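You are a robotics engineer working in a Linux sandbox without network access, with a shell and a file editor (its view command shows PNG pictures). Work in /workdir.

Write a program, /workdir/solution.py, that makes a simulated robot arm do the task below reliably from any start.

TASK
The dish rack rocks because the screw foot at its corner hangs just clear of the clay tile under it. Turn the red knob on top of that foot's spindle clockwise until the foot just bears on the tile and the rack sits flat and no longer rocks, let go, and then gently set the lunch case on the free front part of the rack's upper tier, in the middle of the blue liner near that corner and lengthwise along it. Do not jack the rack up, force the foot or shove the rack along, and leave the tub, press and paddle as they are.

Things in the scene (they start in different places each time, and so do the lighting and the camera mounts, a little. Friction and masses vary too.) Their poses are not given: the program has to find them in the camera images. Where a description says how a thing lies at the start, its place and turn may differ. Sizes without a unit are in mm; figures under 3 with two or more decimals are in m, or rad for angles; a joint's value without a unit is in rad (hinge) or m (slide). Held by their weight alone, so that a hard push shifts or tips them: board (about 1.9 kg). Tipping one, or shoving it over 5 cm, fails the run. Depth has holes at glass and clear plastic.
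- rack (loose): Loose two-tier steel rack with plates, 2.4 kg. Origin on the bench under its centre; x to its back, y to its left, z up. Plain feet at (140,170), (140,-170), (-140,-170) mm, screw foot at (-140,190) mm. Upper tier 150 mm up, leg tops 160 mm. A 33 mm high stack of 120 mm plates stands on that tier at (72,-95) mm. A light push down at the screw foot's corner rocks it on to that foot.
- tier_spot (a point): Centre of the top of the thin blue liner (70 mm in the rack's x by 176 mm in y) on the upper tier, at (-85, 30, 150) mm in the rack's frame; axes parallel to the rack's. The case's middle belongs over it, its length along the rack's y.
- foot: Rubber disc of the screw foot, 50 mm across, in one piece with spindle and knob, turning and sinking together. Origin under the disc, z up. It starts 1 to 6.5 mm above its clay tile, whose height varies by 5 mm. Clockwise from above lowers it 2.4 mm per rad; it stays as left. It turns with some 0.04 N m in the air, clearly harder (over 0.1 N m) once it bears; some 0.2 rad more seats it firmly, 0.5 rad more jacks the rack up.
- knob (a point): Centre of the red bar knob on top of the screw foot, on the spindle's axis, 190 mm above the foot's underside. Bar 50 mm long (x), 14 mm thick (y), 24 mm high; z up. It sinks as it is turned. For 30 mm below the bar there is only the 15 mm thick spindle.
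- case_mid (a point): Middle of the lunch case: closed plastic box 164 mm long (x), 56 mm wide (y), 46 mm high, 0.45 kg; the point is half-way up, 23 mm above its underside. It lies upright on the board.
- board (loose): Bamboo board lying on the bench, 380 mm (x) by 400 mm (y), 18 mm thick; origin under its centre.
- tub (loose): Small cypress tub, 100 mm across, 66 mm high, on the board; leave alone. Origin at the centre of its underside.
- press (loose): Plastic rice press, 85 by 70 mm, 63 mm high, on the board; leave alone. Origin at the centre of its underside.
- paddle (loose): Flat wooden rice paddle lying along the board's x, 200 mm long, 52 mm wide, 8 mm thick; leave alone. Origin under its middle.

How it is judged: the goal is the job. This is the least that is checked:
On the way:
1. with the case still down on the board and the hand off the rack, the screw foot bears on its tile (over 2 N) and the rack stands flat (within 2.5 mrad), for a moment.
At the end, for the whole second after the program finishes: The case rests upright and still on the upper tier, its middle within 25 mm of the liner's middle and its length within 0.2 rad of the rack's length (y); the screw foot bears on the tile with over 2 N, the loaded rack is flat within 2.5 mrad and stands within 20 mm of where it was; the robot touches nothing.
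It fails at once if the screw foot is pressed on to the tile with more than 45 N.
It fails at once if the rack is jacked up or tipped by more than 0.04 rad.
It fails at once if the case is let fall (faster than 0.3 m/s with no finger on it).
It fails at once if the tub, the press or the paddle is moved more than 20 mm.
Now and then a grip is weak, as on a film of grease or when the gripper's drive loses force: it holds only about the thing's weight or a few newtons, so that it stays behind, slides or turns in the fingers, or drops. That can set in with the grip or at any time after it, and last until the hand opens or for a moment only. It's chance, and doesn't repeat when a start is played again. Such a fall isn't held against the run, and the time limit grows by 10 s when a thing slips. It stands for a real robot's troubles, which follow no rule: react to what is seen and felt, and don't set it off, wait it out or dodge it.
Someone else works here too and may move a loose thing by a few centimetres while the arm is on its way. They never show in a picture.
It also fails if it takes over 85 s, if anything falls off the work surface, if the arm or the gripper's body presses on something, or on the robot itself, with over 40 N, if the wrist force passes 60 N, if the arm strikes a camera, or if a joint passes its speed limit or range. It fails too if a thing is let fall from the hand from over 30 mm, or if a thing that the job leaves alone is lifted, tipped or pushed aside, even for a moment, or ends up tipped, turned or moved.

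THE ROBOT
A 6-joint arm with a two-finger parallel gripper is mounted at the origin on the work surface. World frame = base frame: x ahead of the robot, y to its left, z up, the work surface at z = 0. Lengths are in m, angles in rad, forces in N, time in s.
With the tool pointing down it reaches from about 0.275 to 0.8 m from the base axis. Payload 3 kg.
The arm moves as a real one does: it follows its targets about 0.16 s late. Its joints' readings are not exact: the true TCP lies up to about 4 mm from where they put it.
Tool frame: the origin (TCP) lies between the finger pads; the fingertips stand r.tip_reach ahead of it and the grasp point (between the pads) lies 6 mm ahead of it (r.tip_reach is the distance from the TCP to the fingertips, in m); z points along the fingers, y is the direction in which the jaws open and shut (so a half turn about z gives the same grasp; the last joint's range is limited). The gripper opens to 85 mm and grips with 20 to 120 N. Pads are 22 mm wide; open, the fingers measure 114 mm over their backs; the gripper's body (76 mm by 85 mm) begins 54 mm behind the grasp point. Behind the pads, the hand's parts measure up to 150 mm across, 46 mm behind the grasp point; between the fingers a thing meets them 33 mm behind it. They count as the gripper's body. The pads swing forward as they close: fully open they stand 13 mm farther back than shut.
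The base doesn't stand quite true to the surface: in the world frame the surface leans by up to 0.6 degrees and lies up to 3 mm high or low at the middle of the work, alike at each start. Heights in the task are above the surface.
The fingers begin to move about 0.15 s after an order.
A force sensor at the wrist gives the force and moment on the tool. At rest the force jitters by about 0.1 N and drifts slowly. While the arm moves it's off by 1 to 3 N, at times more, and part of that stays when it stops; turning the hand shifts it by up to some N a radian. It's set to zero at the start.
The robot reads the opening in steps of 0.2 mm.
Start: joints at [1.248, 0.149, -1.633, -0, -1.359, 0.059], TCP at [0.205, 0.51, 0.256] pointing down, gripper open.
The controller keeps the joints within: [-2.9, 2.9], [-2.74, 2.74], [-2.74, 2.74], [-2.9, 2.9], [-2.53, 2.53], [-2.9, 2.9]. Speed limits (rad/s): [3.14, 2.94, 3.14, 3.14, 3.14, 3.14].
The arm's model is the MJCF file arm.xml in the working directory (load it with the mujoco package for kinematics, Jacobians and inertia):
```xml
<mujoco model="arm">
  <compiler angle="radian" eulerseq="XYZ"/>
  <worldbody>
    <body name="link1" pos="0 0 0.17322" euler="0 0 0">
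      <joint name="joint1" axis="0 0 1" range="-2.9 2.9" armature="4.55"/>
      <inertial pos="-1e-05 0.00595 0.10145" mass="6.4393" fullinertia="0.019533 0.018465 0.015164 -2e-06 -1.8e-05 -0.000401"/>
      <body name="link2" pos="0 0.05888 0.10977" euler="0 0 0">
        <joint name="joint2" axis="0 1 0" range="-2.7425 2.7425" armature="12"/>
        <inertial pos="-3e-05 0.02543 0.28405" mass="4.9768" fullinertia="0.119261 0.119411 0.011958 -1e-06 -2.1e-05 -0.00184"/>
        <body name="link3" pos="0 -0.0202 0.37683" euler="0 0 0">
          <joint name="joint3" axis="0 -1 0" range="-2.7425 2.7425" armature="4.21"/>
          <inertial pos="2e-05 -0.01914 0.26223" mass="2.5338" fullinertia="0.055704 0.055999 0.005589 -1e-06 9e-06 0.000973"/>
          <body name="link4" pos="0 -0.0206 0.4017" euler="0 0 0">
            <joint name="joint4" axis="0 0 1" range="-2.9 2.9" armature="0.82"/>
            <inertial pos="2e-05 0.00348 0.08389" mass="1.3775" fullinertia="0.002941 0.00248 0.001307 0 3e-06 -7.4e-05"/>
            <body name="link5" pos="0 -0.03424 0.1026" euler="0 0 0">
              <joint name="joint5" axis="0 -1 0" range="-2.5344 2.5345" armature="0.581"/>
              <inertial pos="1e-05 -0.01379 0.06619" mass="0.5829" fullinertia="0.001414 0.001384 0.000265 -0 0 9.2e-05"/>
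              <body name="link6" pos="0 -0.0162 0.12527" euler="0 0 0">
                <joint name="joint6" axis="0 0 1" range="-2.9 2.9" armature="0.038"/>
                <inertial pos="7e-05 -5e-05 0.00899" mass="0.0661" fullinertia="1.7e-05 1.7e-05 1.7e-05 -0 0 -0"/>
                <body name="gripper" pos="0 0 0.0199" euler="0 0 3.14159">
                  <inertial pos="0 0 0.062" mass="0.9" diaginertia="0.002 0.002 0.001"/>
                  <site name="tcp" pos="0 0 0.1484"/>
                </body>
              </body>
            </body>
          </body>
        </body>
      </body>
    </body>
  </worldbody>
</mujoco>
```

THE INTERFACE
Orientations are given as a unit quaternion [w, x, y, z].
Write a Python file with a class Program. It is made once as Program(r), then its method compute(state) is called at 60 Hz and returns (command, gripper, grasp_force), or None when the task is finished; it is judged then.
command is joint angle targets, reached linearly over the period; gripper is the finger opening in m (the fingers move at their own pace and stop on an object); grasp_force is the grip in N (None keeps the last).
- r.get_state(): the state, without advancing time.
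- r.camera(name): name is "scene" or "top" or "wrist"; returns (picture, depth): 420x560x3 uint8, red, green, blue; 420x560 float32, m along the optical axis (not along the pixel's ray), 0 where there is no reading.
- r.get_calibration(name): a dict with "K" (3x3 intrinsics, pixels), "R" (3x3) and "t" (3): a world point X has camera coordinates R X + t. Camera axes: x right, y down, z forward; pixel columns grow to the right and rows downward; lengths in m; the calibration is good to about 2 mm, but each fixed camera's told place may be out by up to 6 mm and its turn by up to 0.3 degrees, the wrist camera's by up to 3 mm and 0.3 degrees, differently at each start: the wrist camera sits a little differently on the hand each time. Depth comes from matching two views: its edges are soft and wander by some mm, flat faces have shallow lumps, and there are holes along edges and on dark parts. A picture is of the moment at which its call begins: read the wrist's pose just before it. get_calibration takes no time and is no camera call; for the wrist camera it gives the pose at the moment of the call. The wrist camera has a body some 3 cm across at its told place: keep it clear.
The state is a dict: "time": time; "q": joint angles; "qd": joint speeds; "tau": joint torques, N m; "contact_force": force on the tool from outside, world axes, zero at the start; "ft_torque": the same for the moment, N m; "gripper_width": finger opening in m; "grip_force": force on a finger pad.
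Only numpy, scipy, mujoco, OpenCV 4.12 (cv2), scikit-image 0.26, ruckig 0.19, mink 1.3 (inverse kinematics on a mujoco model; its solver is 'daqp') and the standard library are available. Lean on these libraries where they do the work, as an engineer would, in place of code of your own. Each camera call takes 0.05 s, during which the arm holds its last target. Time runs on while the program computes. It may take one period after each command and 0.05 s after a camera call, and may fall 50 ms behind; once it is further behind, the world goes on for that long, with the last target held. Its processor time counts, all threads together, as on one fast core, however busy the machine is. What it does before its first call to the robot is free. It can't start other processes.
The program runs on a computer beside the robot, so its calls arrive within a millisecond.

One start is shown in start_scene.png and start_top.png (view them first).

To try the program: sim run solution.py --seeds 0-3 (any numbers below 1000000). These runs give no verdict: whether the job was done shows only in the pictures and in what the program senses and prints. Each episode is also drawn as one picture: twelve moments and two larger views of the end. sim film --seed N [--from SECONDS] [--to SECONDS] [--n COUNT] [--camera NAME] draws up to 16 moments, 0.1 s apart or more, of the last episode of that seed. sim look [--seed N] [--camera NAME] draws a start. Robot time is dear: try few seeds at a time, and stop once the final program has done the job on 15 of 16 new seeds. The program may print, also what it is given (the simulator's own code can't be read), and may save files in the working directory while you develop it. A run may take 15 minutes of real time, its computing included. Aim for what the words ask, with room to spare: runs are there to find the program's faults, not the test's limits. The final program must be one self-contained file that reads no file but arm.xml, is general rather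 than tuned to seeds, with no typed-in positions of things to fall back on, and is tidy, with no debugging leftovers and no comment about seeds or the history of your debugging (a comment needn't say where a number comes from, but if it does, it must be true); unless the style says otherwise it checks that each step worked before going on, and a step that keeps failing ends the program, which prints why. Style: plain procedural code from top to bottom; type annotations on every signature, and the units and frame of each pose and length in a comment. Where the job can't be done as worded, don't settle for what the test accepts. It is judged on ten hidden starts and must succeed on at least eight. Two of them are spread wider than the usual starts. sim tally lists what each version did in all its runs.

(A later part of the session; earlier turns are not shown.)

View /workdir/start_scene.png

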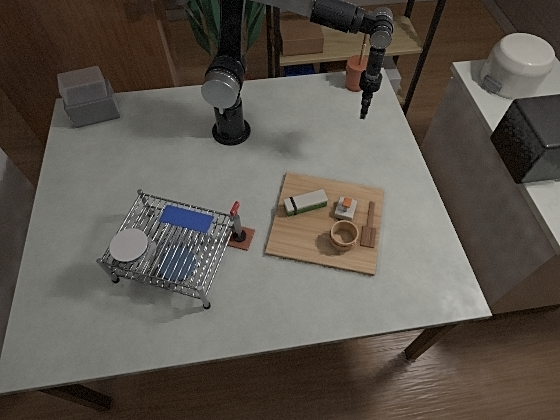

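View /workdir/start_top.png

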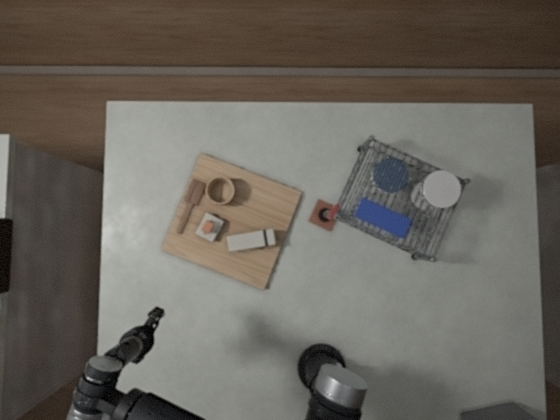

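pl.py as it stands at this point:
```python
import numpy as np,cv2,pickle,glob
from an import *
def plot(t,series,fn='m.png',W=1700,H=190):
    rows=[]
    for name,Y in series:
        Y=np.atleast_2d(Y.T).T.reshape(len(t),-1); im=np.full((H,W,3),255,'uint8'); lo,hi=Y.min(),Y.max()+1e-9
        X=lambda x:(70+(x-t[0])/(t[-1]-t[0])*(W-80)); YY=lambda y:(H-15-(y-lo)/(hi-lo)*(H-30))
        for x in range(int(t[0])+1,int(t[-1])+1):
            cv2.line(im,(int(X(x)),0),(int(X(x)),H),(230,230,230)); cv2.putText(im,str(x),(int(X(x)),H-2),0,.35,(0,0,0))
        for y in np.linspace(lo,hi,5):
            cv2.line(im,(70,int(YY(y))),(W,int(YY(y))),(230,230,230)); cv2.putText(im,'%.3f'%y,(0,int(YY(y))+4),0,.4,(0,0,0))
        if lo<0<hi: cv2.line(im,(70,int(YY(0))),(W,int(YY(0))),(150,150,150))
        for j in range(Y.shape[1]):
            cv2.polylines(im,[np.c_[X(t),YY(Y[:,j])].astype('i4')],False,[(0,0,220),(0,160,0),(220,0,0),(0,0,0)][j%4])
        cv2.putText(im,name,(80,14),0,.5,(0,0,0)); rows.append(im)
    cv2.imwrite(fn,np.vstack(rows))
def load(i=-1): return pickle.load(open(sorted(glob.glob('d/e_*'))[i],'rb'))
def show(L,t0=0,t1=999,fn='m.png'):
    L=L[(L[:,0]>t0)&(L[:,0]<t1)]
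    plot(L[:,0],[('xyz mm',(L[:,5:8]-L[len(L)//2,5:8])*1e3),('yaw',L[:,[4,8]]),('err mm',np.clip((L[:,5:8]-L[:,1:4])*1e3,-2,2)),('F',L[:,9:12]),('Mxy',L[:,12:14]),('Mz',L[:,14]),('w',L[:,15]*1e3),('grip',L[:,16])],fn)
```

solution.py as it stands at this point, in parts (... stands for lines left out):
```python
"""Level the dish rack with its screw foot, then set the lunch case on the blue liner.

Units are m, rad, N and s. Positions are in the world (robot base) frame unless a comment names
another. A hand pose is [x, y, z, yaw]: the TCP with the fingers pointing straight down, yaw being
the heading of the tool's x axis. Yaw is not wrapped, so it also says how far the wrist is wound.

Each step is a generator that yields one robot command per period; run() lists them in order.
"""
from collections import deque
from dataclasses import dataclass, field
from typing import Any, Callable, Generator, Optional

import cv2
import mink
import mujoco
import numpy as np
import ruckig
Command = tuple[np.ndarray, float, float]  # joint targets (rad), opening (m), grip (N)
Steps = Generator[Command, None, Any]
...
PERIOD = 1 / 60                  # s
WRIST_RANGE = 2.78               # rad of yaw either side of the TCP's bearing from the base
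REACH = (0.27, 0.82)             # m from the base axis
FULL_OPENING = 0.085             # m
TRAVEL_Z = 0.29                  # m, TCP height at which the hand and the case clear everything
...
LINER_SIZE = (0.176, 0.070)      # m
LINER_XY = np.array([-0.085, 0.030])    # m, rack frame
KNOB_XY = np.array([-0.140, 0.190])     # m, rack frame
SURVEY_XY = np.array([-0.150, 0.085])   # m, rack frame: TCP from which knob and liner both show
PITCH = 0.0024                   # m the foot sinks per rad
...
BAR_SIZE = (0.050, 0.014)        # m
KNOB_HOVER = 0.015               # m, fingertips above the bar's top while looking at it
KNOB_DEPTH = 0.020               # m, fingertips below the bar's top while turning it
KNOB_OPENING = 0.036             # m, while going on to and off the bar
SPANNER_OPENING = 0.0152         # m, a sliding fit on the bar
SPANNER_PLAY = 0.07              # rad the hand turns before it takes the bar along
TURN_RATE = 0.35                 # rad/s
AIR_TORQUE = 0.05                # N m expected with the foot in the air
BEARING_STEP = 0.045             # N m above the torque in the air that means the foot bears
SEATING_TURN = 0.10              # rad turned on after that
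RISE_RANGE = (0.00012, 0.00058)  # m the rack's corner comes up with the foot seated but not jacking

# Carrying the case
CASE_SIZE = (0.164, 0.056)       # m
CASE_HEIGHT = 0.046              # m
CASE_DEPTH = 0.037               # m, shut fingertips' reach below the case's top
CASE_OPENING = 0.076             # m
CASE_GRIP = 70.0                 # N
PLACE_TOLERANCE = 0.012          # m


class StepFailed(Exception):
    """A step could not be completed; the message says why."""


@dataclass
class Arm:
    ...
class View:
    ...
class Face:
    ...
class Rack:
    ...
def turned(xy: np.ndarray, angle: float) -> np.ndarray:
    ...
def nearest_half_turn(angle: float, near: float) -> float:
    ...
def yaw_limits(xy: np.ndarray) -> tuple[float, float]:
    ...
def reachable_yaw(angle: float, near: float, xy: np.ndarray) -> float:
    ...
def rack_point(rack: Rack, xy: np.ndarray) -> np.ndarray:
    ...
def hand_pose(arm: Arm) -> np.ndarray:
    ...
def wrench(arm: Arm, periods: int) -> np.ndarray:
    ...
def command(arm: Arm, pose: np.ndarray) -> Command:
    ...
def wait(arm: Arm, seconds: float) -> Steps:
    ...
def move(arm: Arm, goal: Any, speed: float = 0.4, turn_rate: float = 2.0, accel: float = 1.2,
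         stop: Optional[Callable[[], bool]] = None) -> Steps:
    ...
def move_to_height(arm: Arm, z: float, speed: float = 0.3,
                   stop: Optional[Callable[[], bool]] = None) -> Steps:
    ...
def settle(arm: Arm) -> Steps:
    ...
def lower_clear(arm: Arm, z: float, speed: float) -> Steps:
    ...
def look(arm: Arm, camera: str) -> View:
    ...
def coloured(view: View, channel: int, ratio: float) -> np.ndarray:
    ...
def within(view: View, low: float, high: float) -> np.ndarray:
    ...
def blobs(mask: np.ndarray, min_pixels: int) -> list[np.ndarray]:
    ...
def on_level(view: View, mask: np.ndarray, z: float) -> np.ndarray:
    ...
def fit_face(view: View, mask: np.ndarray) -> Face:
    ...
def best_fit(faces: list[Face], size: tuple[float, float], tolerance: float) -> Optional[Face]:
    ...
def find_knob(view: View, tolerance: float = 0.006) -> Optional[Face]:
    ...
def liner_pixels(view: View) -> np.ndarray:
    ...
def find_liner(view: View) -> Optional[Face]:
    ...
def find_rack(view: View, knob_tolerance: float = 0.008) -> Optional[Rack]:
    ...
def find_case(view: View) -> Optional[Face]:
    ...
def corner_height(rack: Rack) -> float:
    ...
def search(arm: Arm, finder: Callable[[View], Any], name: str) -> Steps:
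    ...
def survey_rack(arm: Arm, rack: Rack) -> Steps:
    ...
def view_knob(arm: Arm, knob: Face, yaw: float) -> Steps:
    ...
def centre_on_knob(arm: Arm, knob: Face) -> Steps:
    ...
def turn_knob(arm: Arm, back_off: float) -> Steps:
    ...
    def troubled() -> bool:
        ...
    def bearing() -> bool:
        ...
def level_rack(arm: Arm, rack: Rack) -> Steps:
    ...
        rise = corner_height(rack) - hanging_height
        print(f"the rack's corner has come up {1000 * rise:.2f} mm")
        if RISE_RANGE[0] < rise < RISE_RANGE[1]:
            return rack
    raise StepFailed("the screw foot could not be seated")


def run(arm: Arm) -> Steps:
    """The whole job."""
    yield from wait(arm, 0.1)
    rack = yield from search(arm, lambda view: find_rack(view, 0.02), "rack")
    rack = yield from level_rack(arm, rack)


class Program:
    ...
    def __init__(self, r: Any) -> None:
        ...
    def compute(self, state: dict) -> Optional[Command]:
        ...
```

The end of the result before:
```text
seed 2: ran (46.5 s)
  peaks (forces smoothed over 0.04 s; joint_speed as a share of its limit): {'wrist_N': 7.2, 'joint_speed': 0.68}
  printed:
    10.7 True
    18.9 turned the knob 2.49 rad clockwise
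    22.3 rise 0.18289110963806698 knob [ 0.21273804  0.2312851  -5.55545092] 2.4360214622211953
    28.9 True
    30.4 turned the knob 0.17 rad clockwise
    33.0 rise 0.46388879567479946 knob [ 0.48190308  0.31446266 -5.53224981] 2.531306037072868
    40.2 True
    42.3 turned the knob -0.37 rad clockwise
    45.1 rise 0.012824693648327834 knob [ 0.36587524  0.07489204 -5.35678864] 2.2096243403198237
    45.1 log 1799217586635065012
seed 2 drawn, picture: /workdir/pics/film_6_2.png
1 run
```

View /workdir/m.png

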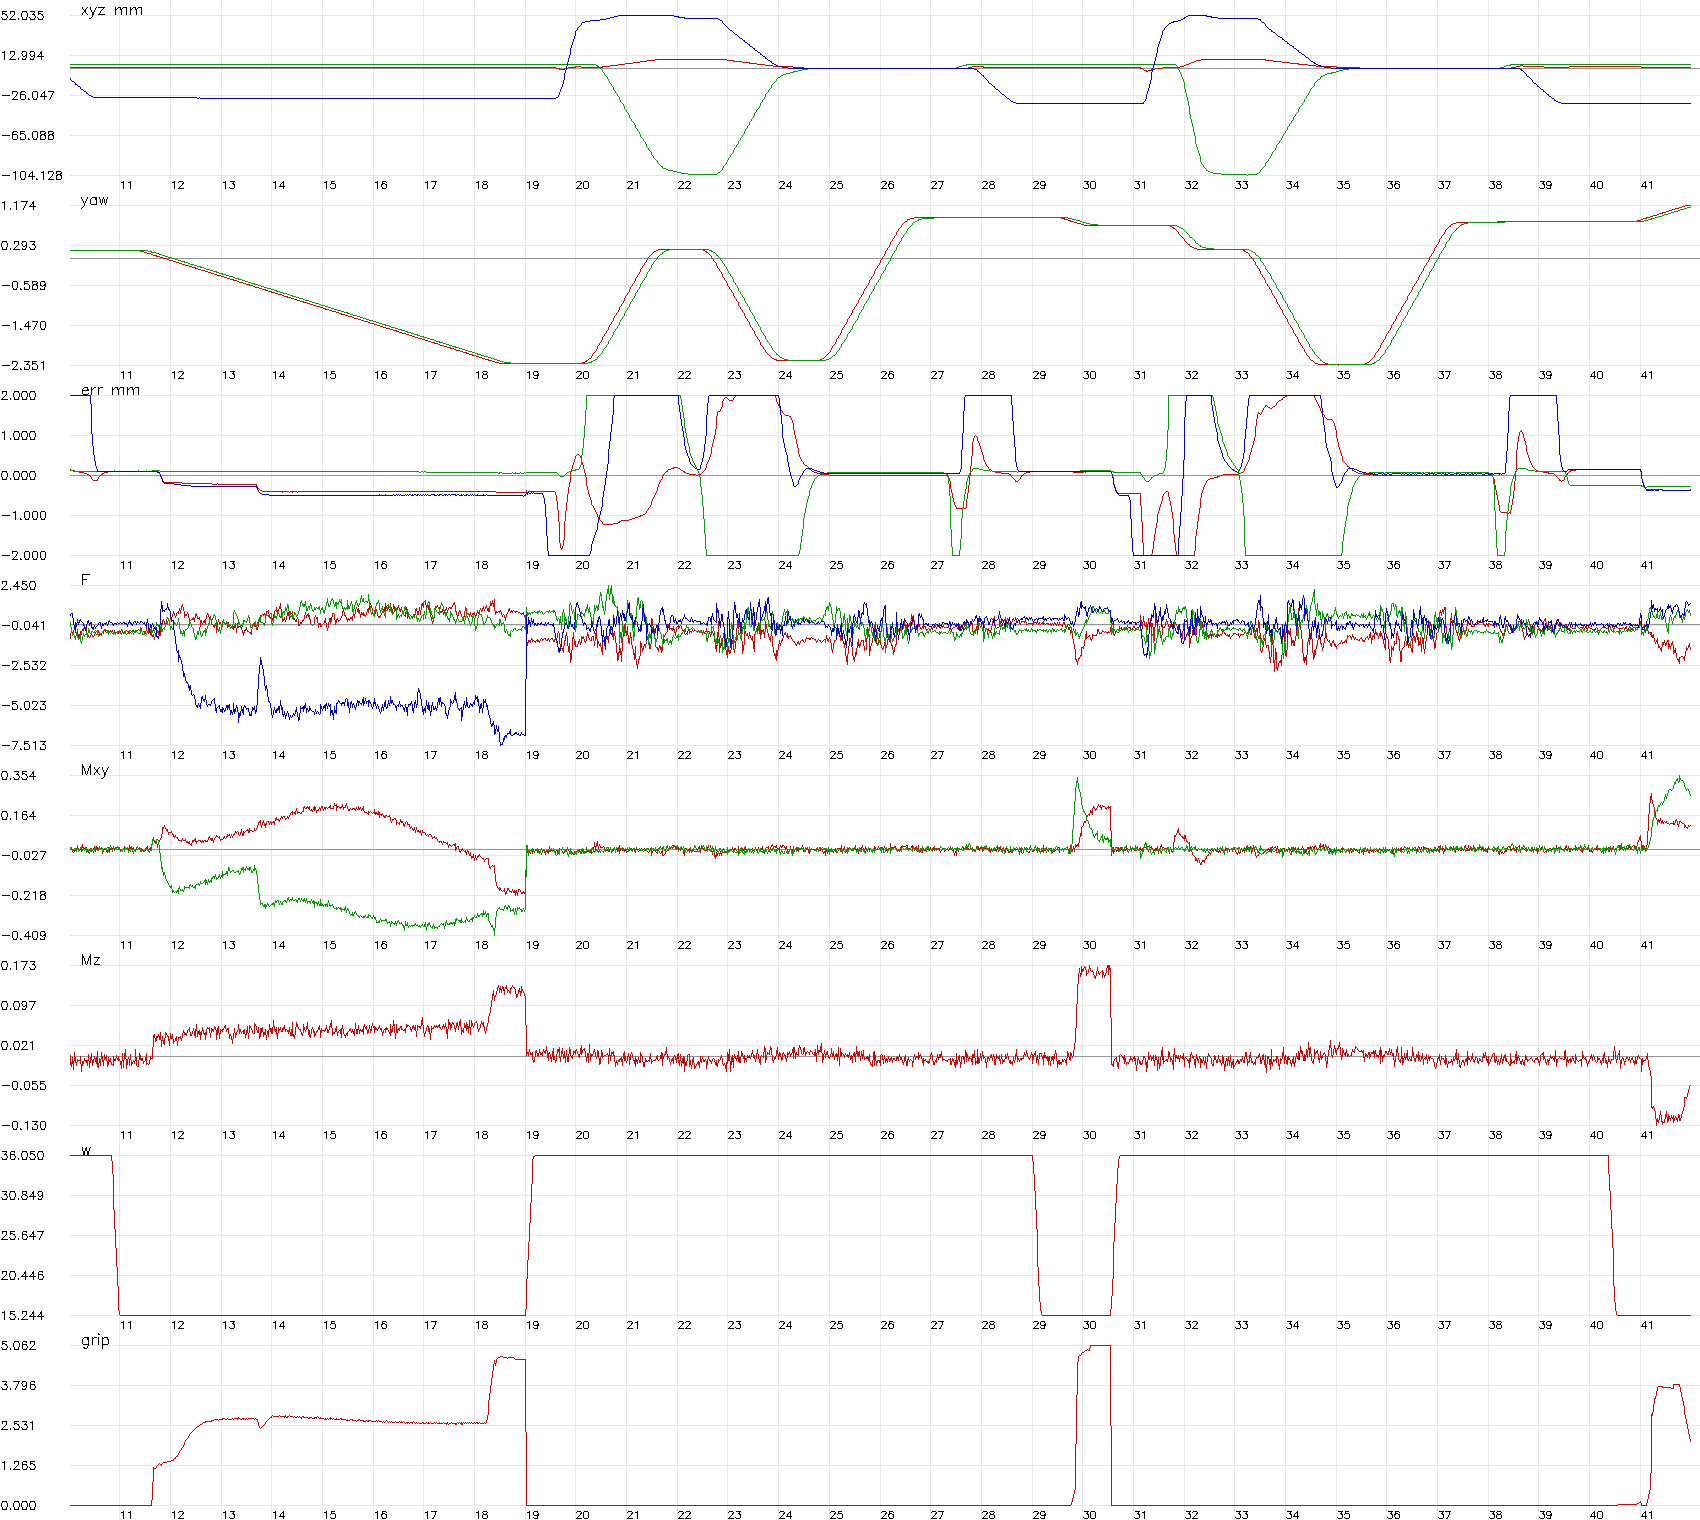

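```bash
cd /workdir; python - <<'E'
s=open('solution.py').read()
s=s.replace("SEATING_TURN = 0.10 ","SEATING_TURN = 0.12 ").replace("RISE_RANGE = (0.00012, 0.00058)","RISE_RANGE = (0.00008, 0.00050)")
s=s.replace("CASE_GRIP = 70.0                 # N\n","CASE_GRIP = 70.0                 # N\nCASE_WEIGHT = 4.4                # N\n")
s=s.replace("""PLACE_TOLERANCE = 0.012          # m
""","""LINER_IN_VIEW = np.array([0.02, 0.095])  # m, hand frame: where the liner shows beside a held case
PLACE_TOLERANCE = (0.012, 0.08)  # m, rad
""")
s=s.replace("""the heading of the tool's x axis. Yaw is not wrapped, so it also says how far the wrist is wound.
""","""the heading of the tool's x axis. Yaw is not wrapped, so it also says how far the wrist is wound.
The hand frame has its origin at the TCP, x along that heading, y to its left and z up.
""")
a=s.index("def run(arm"); b=s.index("class Program")
s=s[:a]+'''# ---------------------------------------------------------------- moving the case

def case_at_hand(arm: Arm) -> Optional[tuple[np.ndarray, float]]:
    """The case just under or between the fingers, seen by the part of it ahead of them.

    Returns the middle of its top (m, hand frame) and its pitch (rad), or None if it is not there.
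    """
    pose = hand_pose(arm)
    points = look(arm, "wrist").points[::2, ::2].reshape(-1, 3) - pose[:3]
    (x, y), z = turned(points[:, :2], -pose[3]).T, points[:, 2]
    ahead = (x > 0.022) & (z > -0.075)
    strip = ahead & (x < 0.045) & (np.abs(y) < 0.018)
    if strip.sum() < 150:
        return None
    slope, height = np.polyfit(x[strip], z[strip], 1)
    top = ahead & (x < 0.125) & (np.abs(y) < 0.05) & (np.abs(z - height - slope * x) < 0.005)
    if top.sum() < strip.sum():
        return None
    right, left = np.percentile(y[top], [1, 99])
    if abs(left - right - CASE_SIZE[1]) > 0.010:
        return None
    slope, height = np.polyfit(x[top], z[top], 1)
    pitch = float(np.arctan(slope))
    middle = np.percentile(x[top], 99.5) - np.cos(pitch) * CASE_SIZE[0] / 2
    return np.array([middle, (left + right) / 2, height + slope * middle]), pitch


def clear_grasp_shift(view: View, case: Face, yaw: float) -> float:
    """The least shift (m) from the case's middle along yaw (rad) at which the fingers have room."""
    points = view.points.reshape(-1, 3) - case.centre
    (x, y), z = np.abs(turned(points[:, :2], -yaw)).T, points[:, 2]
    x = turned(points[:, :2], -yaw)[:, 0]
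    by_pads = (y < 0.057) & (z > -CASE_DEPTH + 0.003)
    by_knuckles = (y < 0.075) & (z > 0.017)
    in_the_way = x[(y > 0.036) & (z < 0.06) & (by_pads | by_knuckles)]
    for shift in (0.0, -0.012, 0.012, -0.024, 0.024, -0.036):
        if np.count_nonzero(np.abs(in_the_way - shift) < 0.018) < 25:
            return shift
    raise StepFailed("there is no room for the fingers beside the case")


def relocate_case(arm: Arm, home: np.ndarray) -> Steps:
    """Return the case when it is not where expected; home is a hand pose clear of the cameras' view."""
    yield from move_to_height(arm, TRAVEL_Z + 0.13)
    yield from settle(arm)
    case = find_case(look(arm, "wrist"))
    if case is None:
        yield from move(arm, [*home[:2], arm.target[2], home[3]])
        yield from settle(arm)
        case = yield from search(arm, find_case, "case")
    return case


def view_case(arm: Arm, case: Face, home: np.ndarray, near_yaw: float) -> Steps:
    """Come to stand above the case; return it and the view of it from there."""
    arm.opening = FULL_OPENING
    for _ in range(4):
        yaw = reachable_yaw(case.yaw, near_yaw, case.centre)
        yield from move(arm, [*case.centre[:2], TRAVEL_Z, yaw])
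        yield from settle(arm)
        view = look(arm, "wrist")
        case = find_case(view)
        if case is None:
            case = yield from relocate_case(arm, home)
        elif np.linalg.norm(case.centre[:2] - arm.target[:2]) < 0.025:
            return case, view
    raise StepFailed("the wrist camera gets no steady view of the case")


def set_down(arm: Arm, support_z: float) -> Steps:
    """Lower the case on to the surface at support_z (m) until that takes its weight, and let go."""
    floor = support_z + arm.robot.tip_reach + 0.002  # m, lowest TCP height
    for gap, speed in ((0.025, 0.2), (0.004, 0.04)):
        held = case_at_hand(arm)
        if held is None:
            break
        middle, pitch = held
        hang = CASE_HEIGHT - middle[2] + abs(np.sin(pitch)) * CASE_SIZE[0] / 2  # m below the TCP
        if arm.target[2] > support_z + hang + gap:
            zero = wrench(arm, 10)[2]
            yield from move_to_height(arm, max(support_z + hang + gap, floor), speed,
                                      lambda: wrench(arm, 3)[2] - zero > 7.0)
            yield from wait(arm, 0.35)
    zero = wrench(arm, 10)[2]
    for relief in (0.5 * CASE_WEIGHT, 1.4 * CASE_WEIGHT):
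        yield from move_to_height(arm, floor, 0.005, lambda: wrench(arm, 3)[2] - zero > relief or is_empty(arm))
        arm.grip = 20.0  # light enough for a tilted case to turn flat between the pads
    arm.target[2] = hand_pose(arm)[2]
    yield from wait(arm, 0.2)
    arm.opening = CASE_OPENING
    yield from wait(arm, 0.6)


def is_empty(arm: Arm) -> bool:
    """Whether the fingers have shut on nothing."""
    return arm.state["gripper_width"] < CASE_HEIGHT - 0.008


def pick_case(arm: Arm, case: Face, view: View) -> Steps:
    """Grip the case across its middle and lift it just clear; returns whether it is held firmly."""
    yaw = nearest_half_turn(case.yaw, arm.target[3])
    shift = clear_grasp_shift(view, case, yaw)
    tips_on_top = case.centre[2] + arm.robot.tip_reach  # m, TCP height
    arm.opening = CASE_OPENING
    yield from move(arm, [*(case.centre[:2] + turned([shift, 0.0], yaw)), tips_on_top + 0.025, yaw])
    yield from settle(arm)
    below = case_at_hand(arm)
    if below is None or abs(below[0][0] + shift) > 0.012 or abs(below[0][1]) > 0.005:
        print("the case is no longer where it was seen")
        return False
    if not (yield from lower_clear(arm, tips_on_top - CASE_DEPTH, 0.07)):
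        return False
    arm.opening, arm.grip = 0.0, CASE_GRIP
    yield from wait(arm, 0.7)
    gripped = case_at_hand(arm)
    yield from move_to_height(arm, arm.target[2] + 0.02, 0.08)
    yield from wait(arm, 0.4)
    lifted = case_at_hand(arm)
    print('DBG',shift,below,gripped,lifted,arm.state['grip_force'],wrench(arm,10))
    if gripped and lifted and not is_empty(arm) and not is_weak(arm) \\
            and np.linalg.norm(lifted[0] - gripped[0]) < 0.004 and abs(lifted[1]) < 0.06:
        return True
    print("the case slips in the fingers")
    yield from set_down(arm, case.centre[2] - CASE_HEIGHT)
    return False


def is_weak(arm: Arm) -> bool:
    """Whether the pads press far less than they were told to."""
    return arm.state["grip_force"] < 0.4 * arm.grip


def carry_case(arm: Arm, rack: Rack, support_z: float) -> Steps:
    """Take the held case to the liner and set it down. Returns the rack as last seen."""
    if not (yield from move_to_height(arm, TRAVEL_Z, stop=lambda: is_weak(arm))):
        print("the grip gave way while lifting")
        yield from set_down(arm, support_z)
        return rack
    yaw = reachable_yaw(rack.liner.yaw, arm.target[3], rack.liner.centre)
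    beside = rack.liner.centre[:2] - turned(LINER_IN_VIEW, yaw)
    yield from move(arm, [*beside, TRAVEL_Z, yaw], 0.3, stop=lambda: is_empty(arm))
    yield from wait(arm, 0.4)
    liner, held = find_liner(look(arm, "wrist")), case_at_hand(arm)
    print('DBG',held,liner and (liner.centre-rack.liner.centre,liner.size))
    if held is None or is_empty(arm):
        print("the case fell from the fingers")
        return rack
    if liner is not None:
        rack = Rack(nearest_half_turn(liner.yaw - np.pi / 2, rack.yaw), liner, rack.knob, rack.view)
    yaw = nearest_half_turn(rack.liner.yaw, yaw)
    yield from move(arm, [*(rack.liner.centre[:2] - turned(held[0][:2], yaw)), TRAVEL_Z, yaw])
    yield from wait(arm, 0.3)
    yield from set_down(arm, rack.liner.centre[2])
    return rack


def lies_on_liner(case: Face, view: View, rack: Rack) -> bool:
    """Whether the case stands upright in the middle of the liner, lengthwise."""
    offset = case.centre - rack.liner.centre - [0.0, 0.0, CASE_HEIGHT]
    skew = nearest_half_turn(case.yaw - rack.liner.yaw, 0.0)
    blue = turned(on_level(view, liner_pixels(view), rack.liner.centre[2]) - case.centre[:2], -case.yaw)
    uncovered = (np.abs(blue) > np.array(LINER_SIZE) / 2 + PLACE_TOLERANCE[0]).any(axis=1).sum()
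    print('DBG',offset,skew,uncovered,len(blue),case.size)
    return bool(np.linalg.norm(offset[:2]) < PLACE_TOLERANCE[0] and abs(offset[2]) < 0.005
                and abs(skew) < PLACE_TOLERANCE[1] and uncovered < 400)


def stow_case(arm: Arm, case: Face, rack: Rack, home: np.ndarray) -> Steps:
    """Move the case until it is seen to lie on the liner."""
    for _ in range(6):
        case, view = yield from view_case(arm, case, home, arm.target[3])
        if lies_on_liner(case, view, rack):
            return
        if (yield from pick_case(arm, case, view)):
            rack = yield from carry_case(arm, rack, case.centre[2] - CASE_HEIGHT)
            case.centre[:2], case.yaw = arm.target[:2], arm.target[3]
        yield from move_to_height(arm, TRAVEL_Z)
    raise StepFailed("the case could not be put on the liner")


# ---------------------------------------------------------------- the job

def run(arm: Arm) -> Steps:
    """The whole job."""
    home = arm.target.copy()
    yield from wait(arm, 0.1)
    rack = yield from search(arm, lambda view: find_rack(view, 0.02), "rack")
    case = yield from search(arm, find_case, "case")
    rack = yield from level_rack(arm, rack)
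    yield from stow_case(arm, case, rack, home)
    print("done: the rack is level and the case lies on the liner")


'''+s[b:]
open('solution.py','w').write(s)
E
rm d/e_*; cat solution.py rec.txt > dev.py; sim run dev.py --seeds 3-4;  python -c "
from pl import *
L,I=load();show(L,L[-1,0]-20)"
```

View /workdir/m.png

```text
seed 3: ran (37.22 s)
  peaks (forces smoothed over 0.04 s; joint_speed as a share of its limit): {'wrist_N': 32.34, 'joint_speed': 0.69}
  printed:
    16.3 turned the knob 1.90 rad clockwise
    19.5 the rack's corner has come up 0.41 mm
    21.3 DBG [-0.06667804  0.35241362 -0.13153174] 1.219340622212821 0 0 [0.16124193 0.05645345]
    26.1 DBG 0.0 (array([-0.00205785, -0.00129548, -0.04950462]), -0.010561267735122358) (array([-0.00235936, -0.00085619,  0.01280593]), -0.011212812398206207) (array([-0.0023693 , -0.00085859,  0.01264145]), -0.010008582642988411) 74.54117149114609 [-1.65581779e-01 -7.29617438e-01 -4.72363777e+00 -1.00198209e-02
      2.24815425e-03 -9.90752532e-03]
    29.1 DBG (array([-0.0022333 , -0.00070606,  0.01259053]), -0.009829320090443527) (array([0.00025165, 0.00172641, 0.00020175]), array([0.17539149, 0.06960562]))
    35.9 DBG [-0.00064032 -0.00215939 -0.00084217] -0.009273925863982901 0 898 [0.16125356 0.05683562]
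    35.9 done: the rack is level and the case lies on the liner
    35.9 log 1799217755246731623
seed 4: ran (36.15 s)
  peaks (forces smoothed over 0.04 s; joint_speed as a share of its limit): {'wrist_N': 20.49, 'joint_speed': 0.63}
  printed:
    14.3 turned the knob 1.25 rad clockwise
    17.5 the rack's corner has come up 0.29 mm
    19.6 DBG [-0.00455457  0.42634345 -0.13174173] -0.07145381046931654 0 0 [0.16173112 0.05596929]
    24.5 DBG 0.0 (array([-0.00125352,  0.00117559, -0.0498388 ]), -0.009710259553185075) (array([-0.00087276, -0.00017414,  0.01260812]), -0.01151361986247992) (array([-0.00086084, -0.00019506,  0.01251435]), -0.012464675589498792) 76.31417915225029 [ 8.32380543e-02  1.79249769e-01 -4.52272704e+00  1.47526626e-02
     -9.70657709e-05  3.90048706e-04]
    28.1 DBG (array([-0.00085478, -0.00023193,  0.01241418]), -0.011651556890721509) (array([ 1.25671387e-04, -1.99508667e-05, -5.11229038e-04]), array([0.17555502, 0.06934341]))
    34.8 DBG [ 0.00131586  0.00062827 -0.00033563] 0.003234675460010328 0 2339 [0.16133759 0.05616566]
    34.8 done: the rack is level and the case lies on the liner
    34.8 log 1799217755246727603
seed 3 drawn, picture: /workdir/pics/film_8_3.png
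seed 4 drawn, picture: /workdir/pics/film_8_4.png
2 run
```

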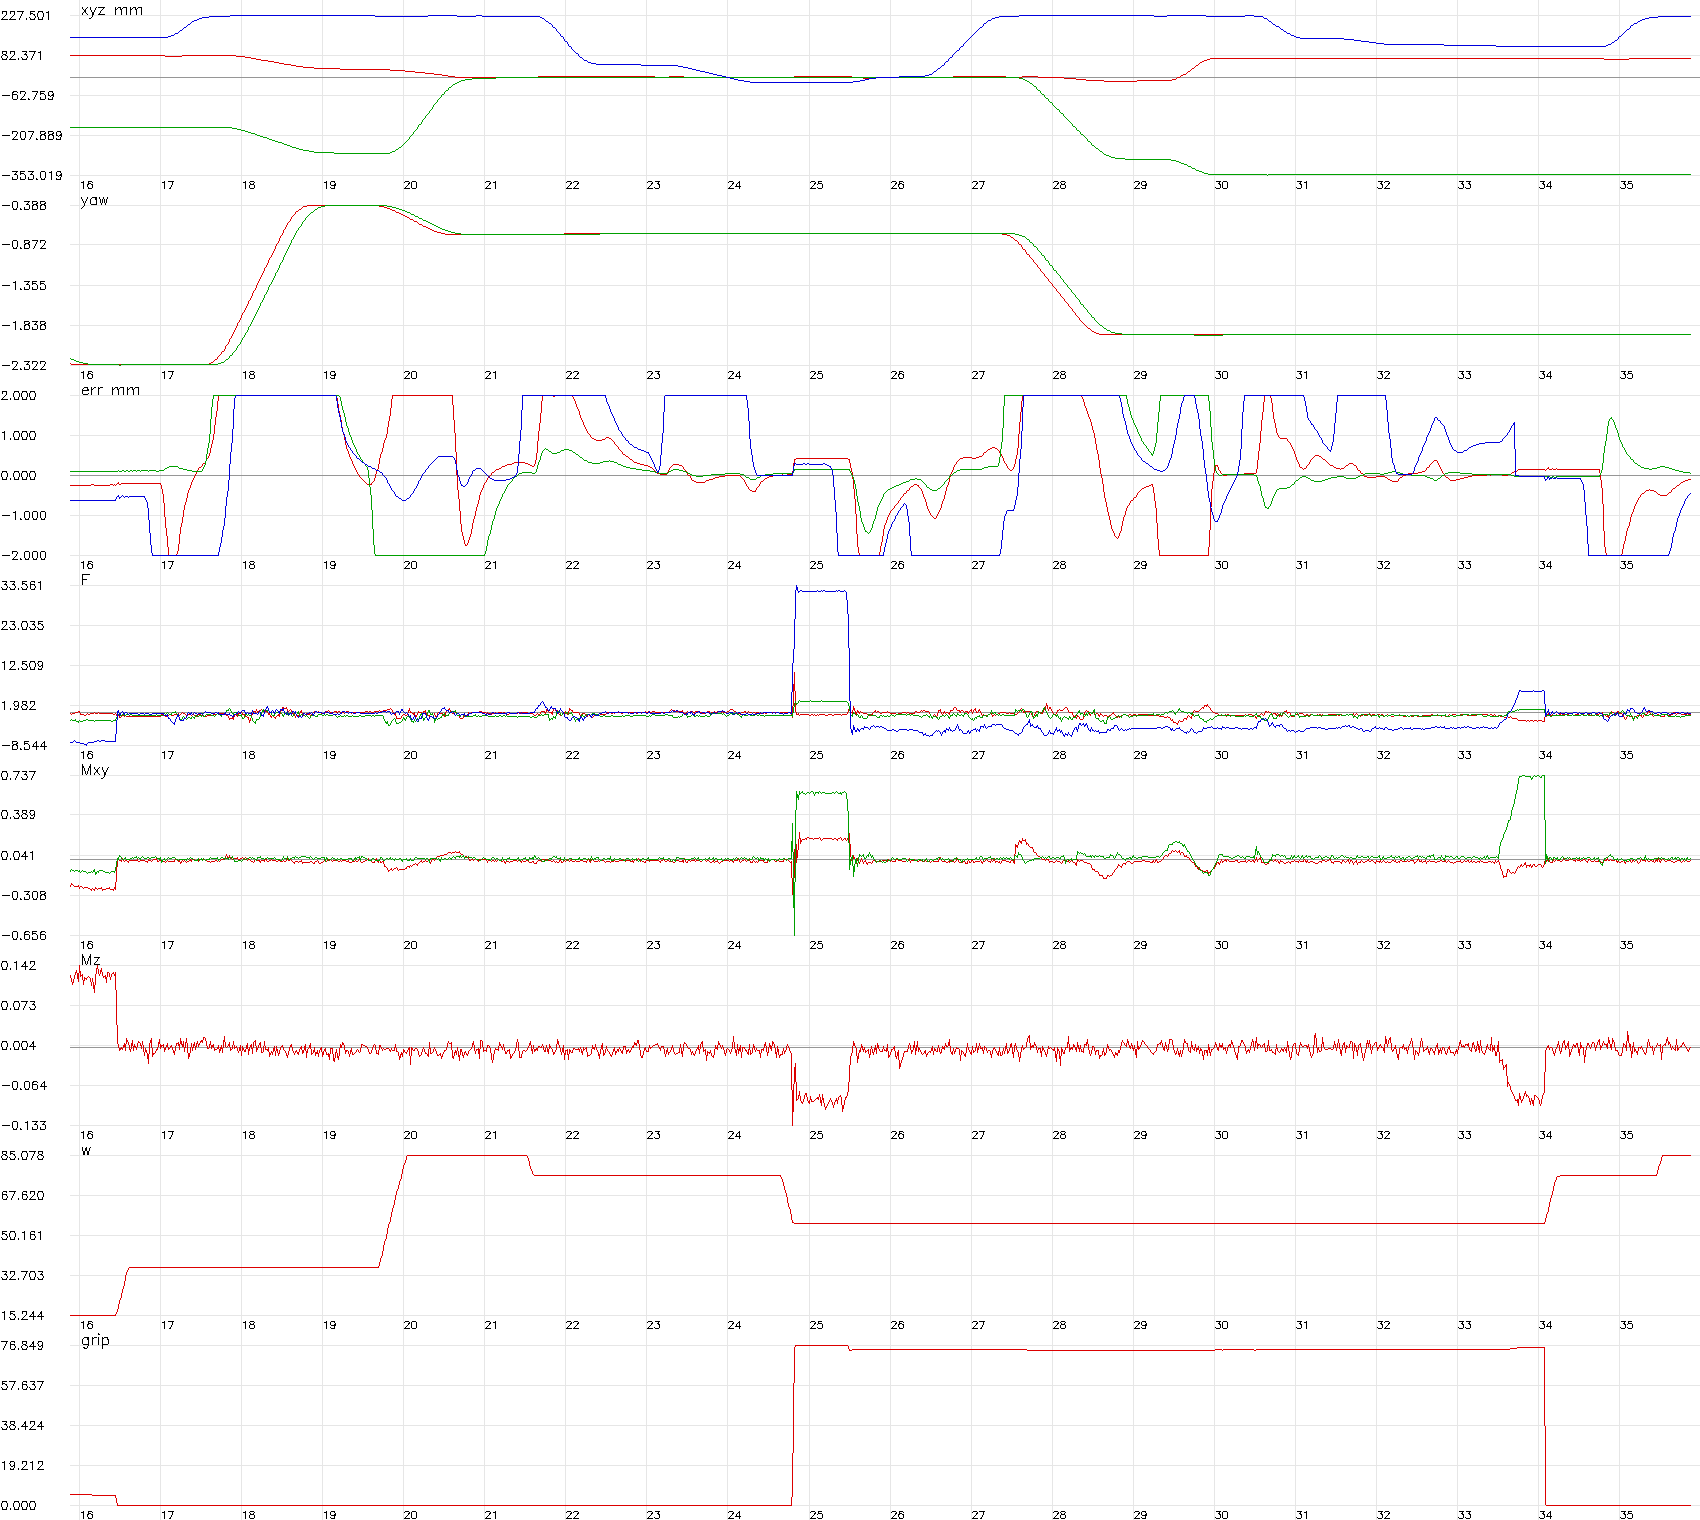

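View /workdir/pics/film_8_3.png

```bash
cd /workdir; python -c "
from pl import *
L,I=load();show(L,9.5,17.5)"
```

View /workdir/m.png

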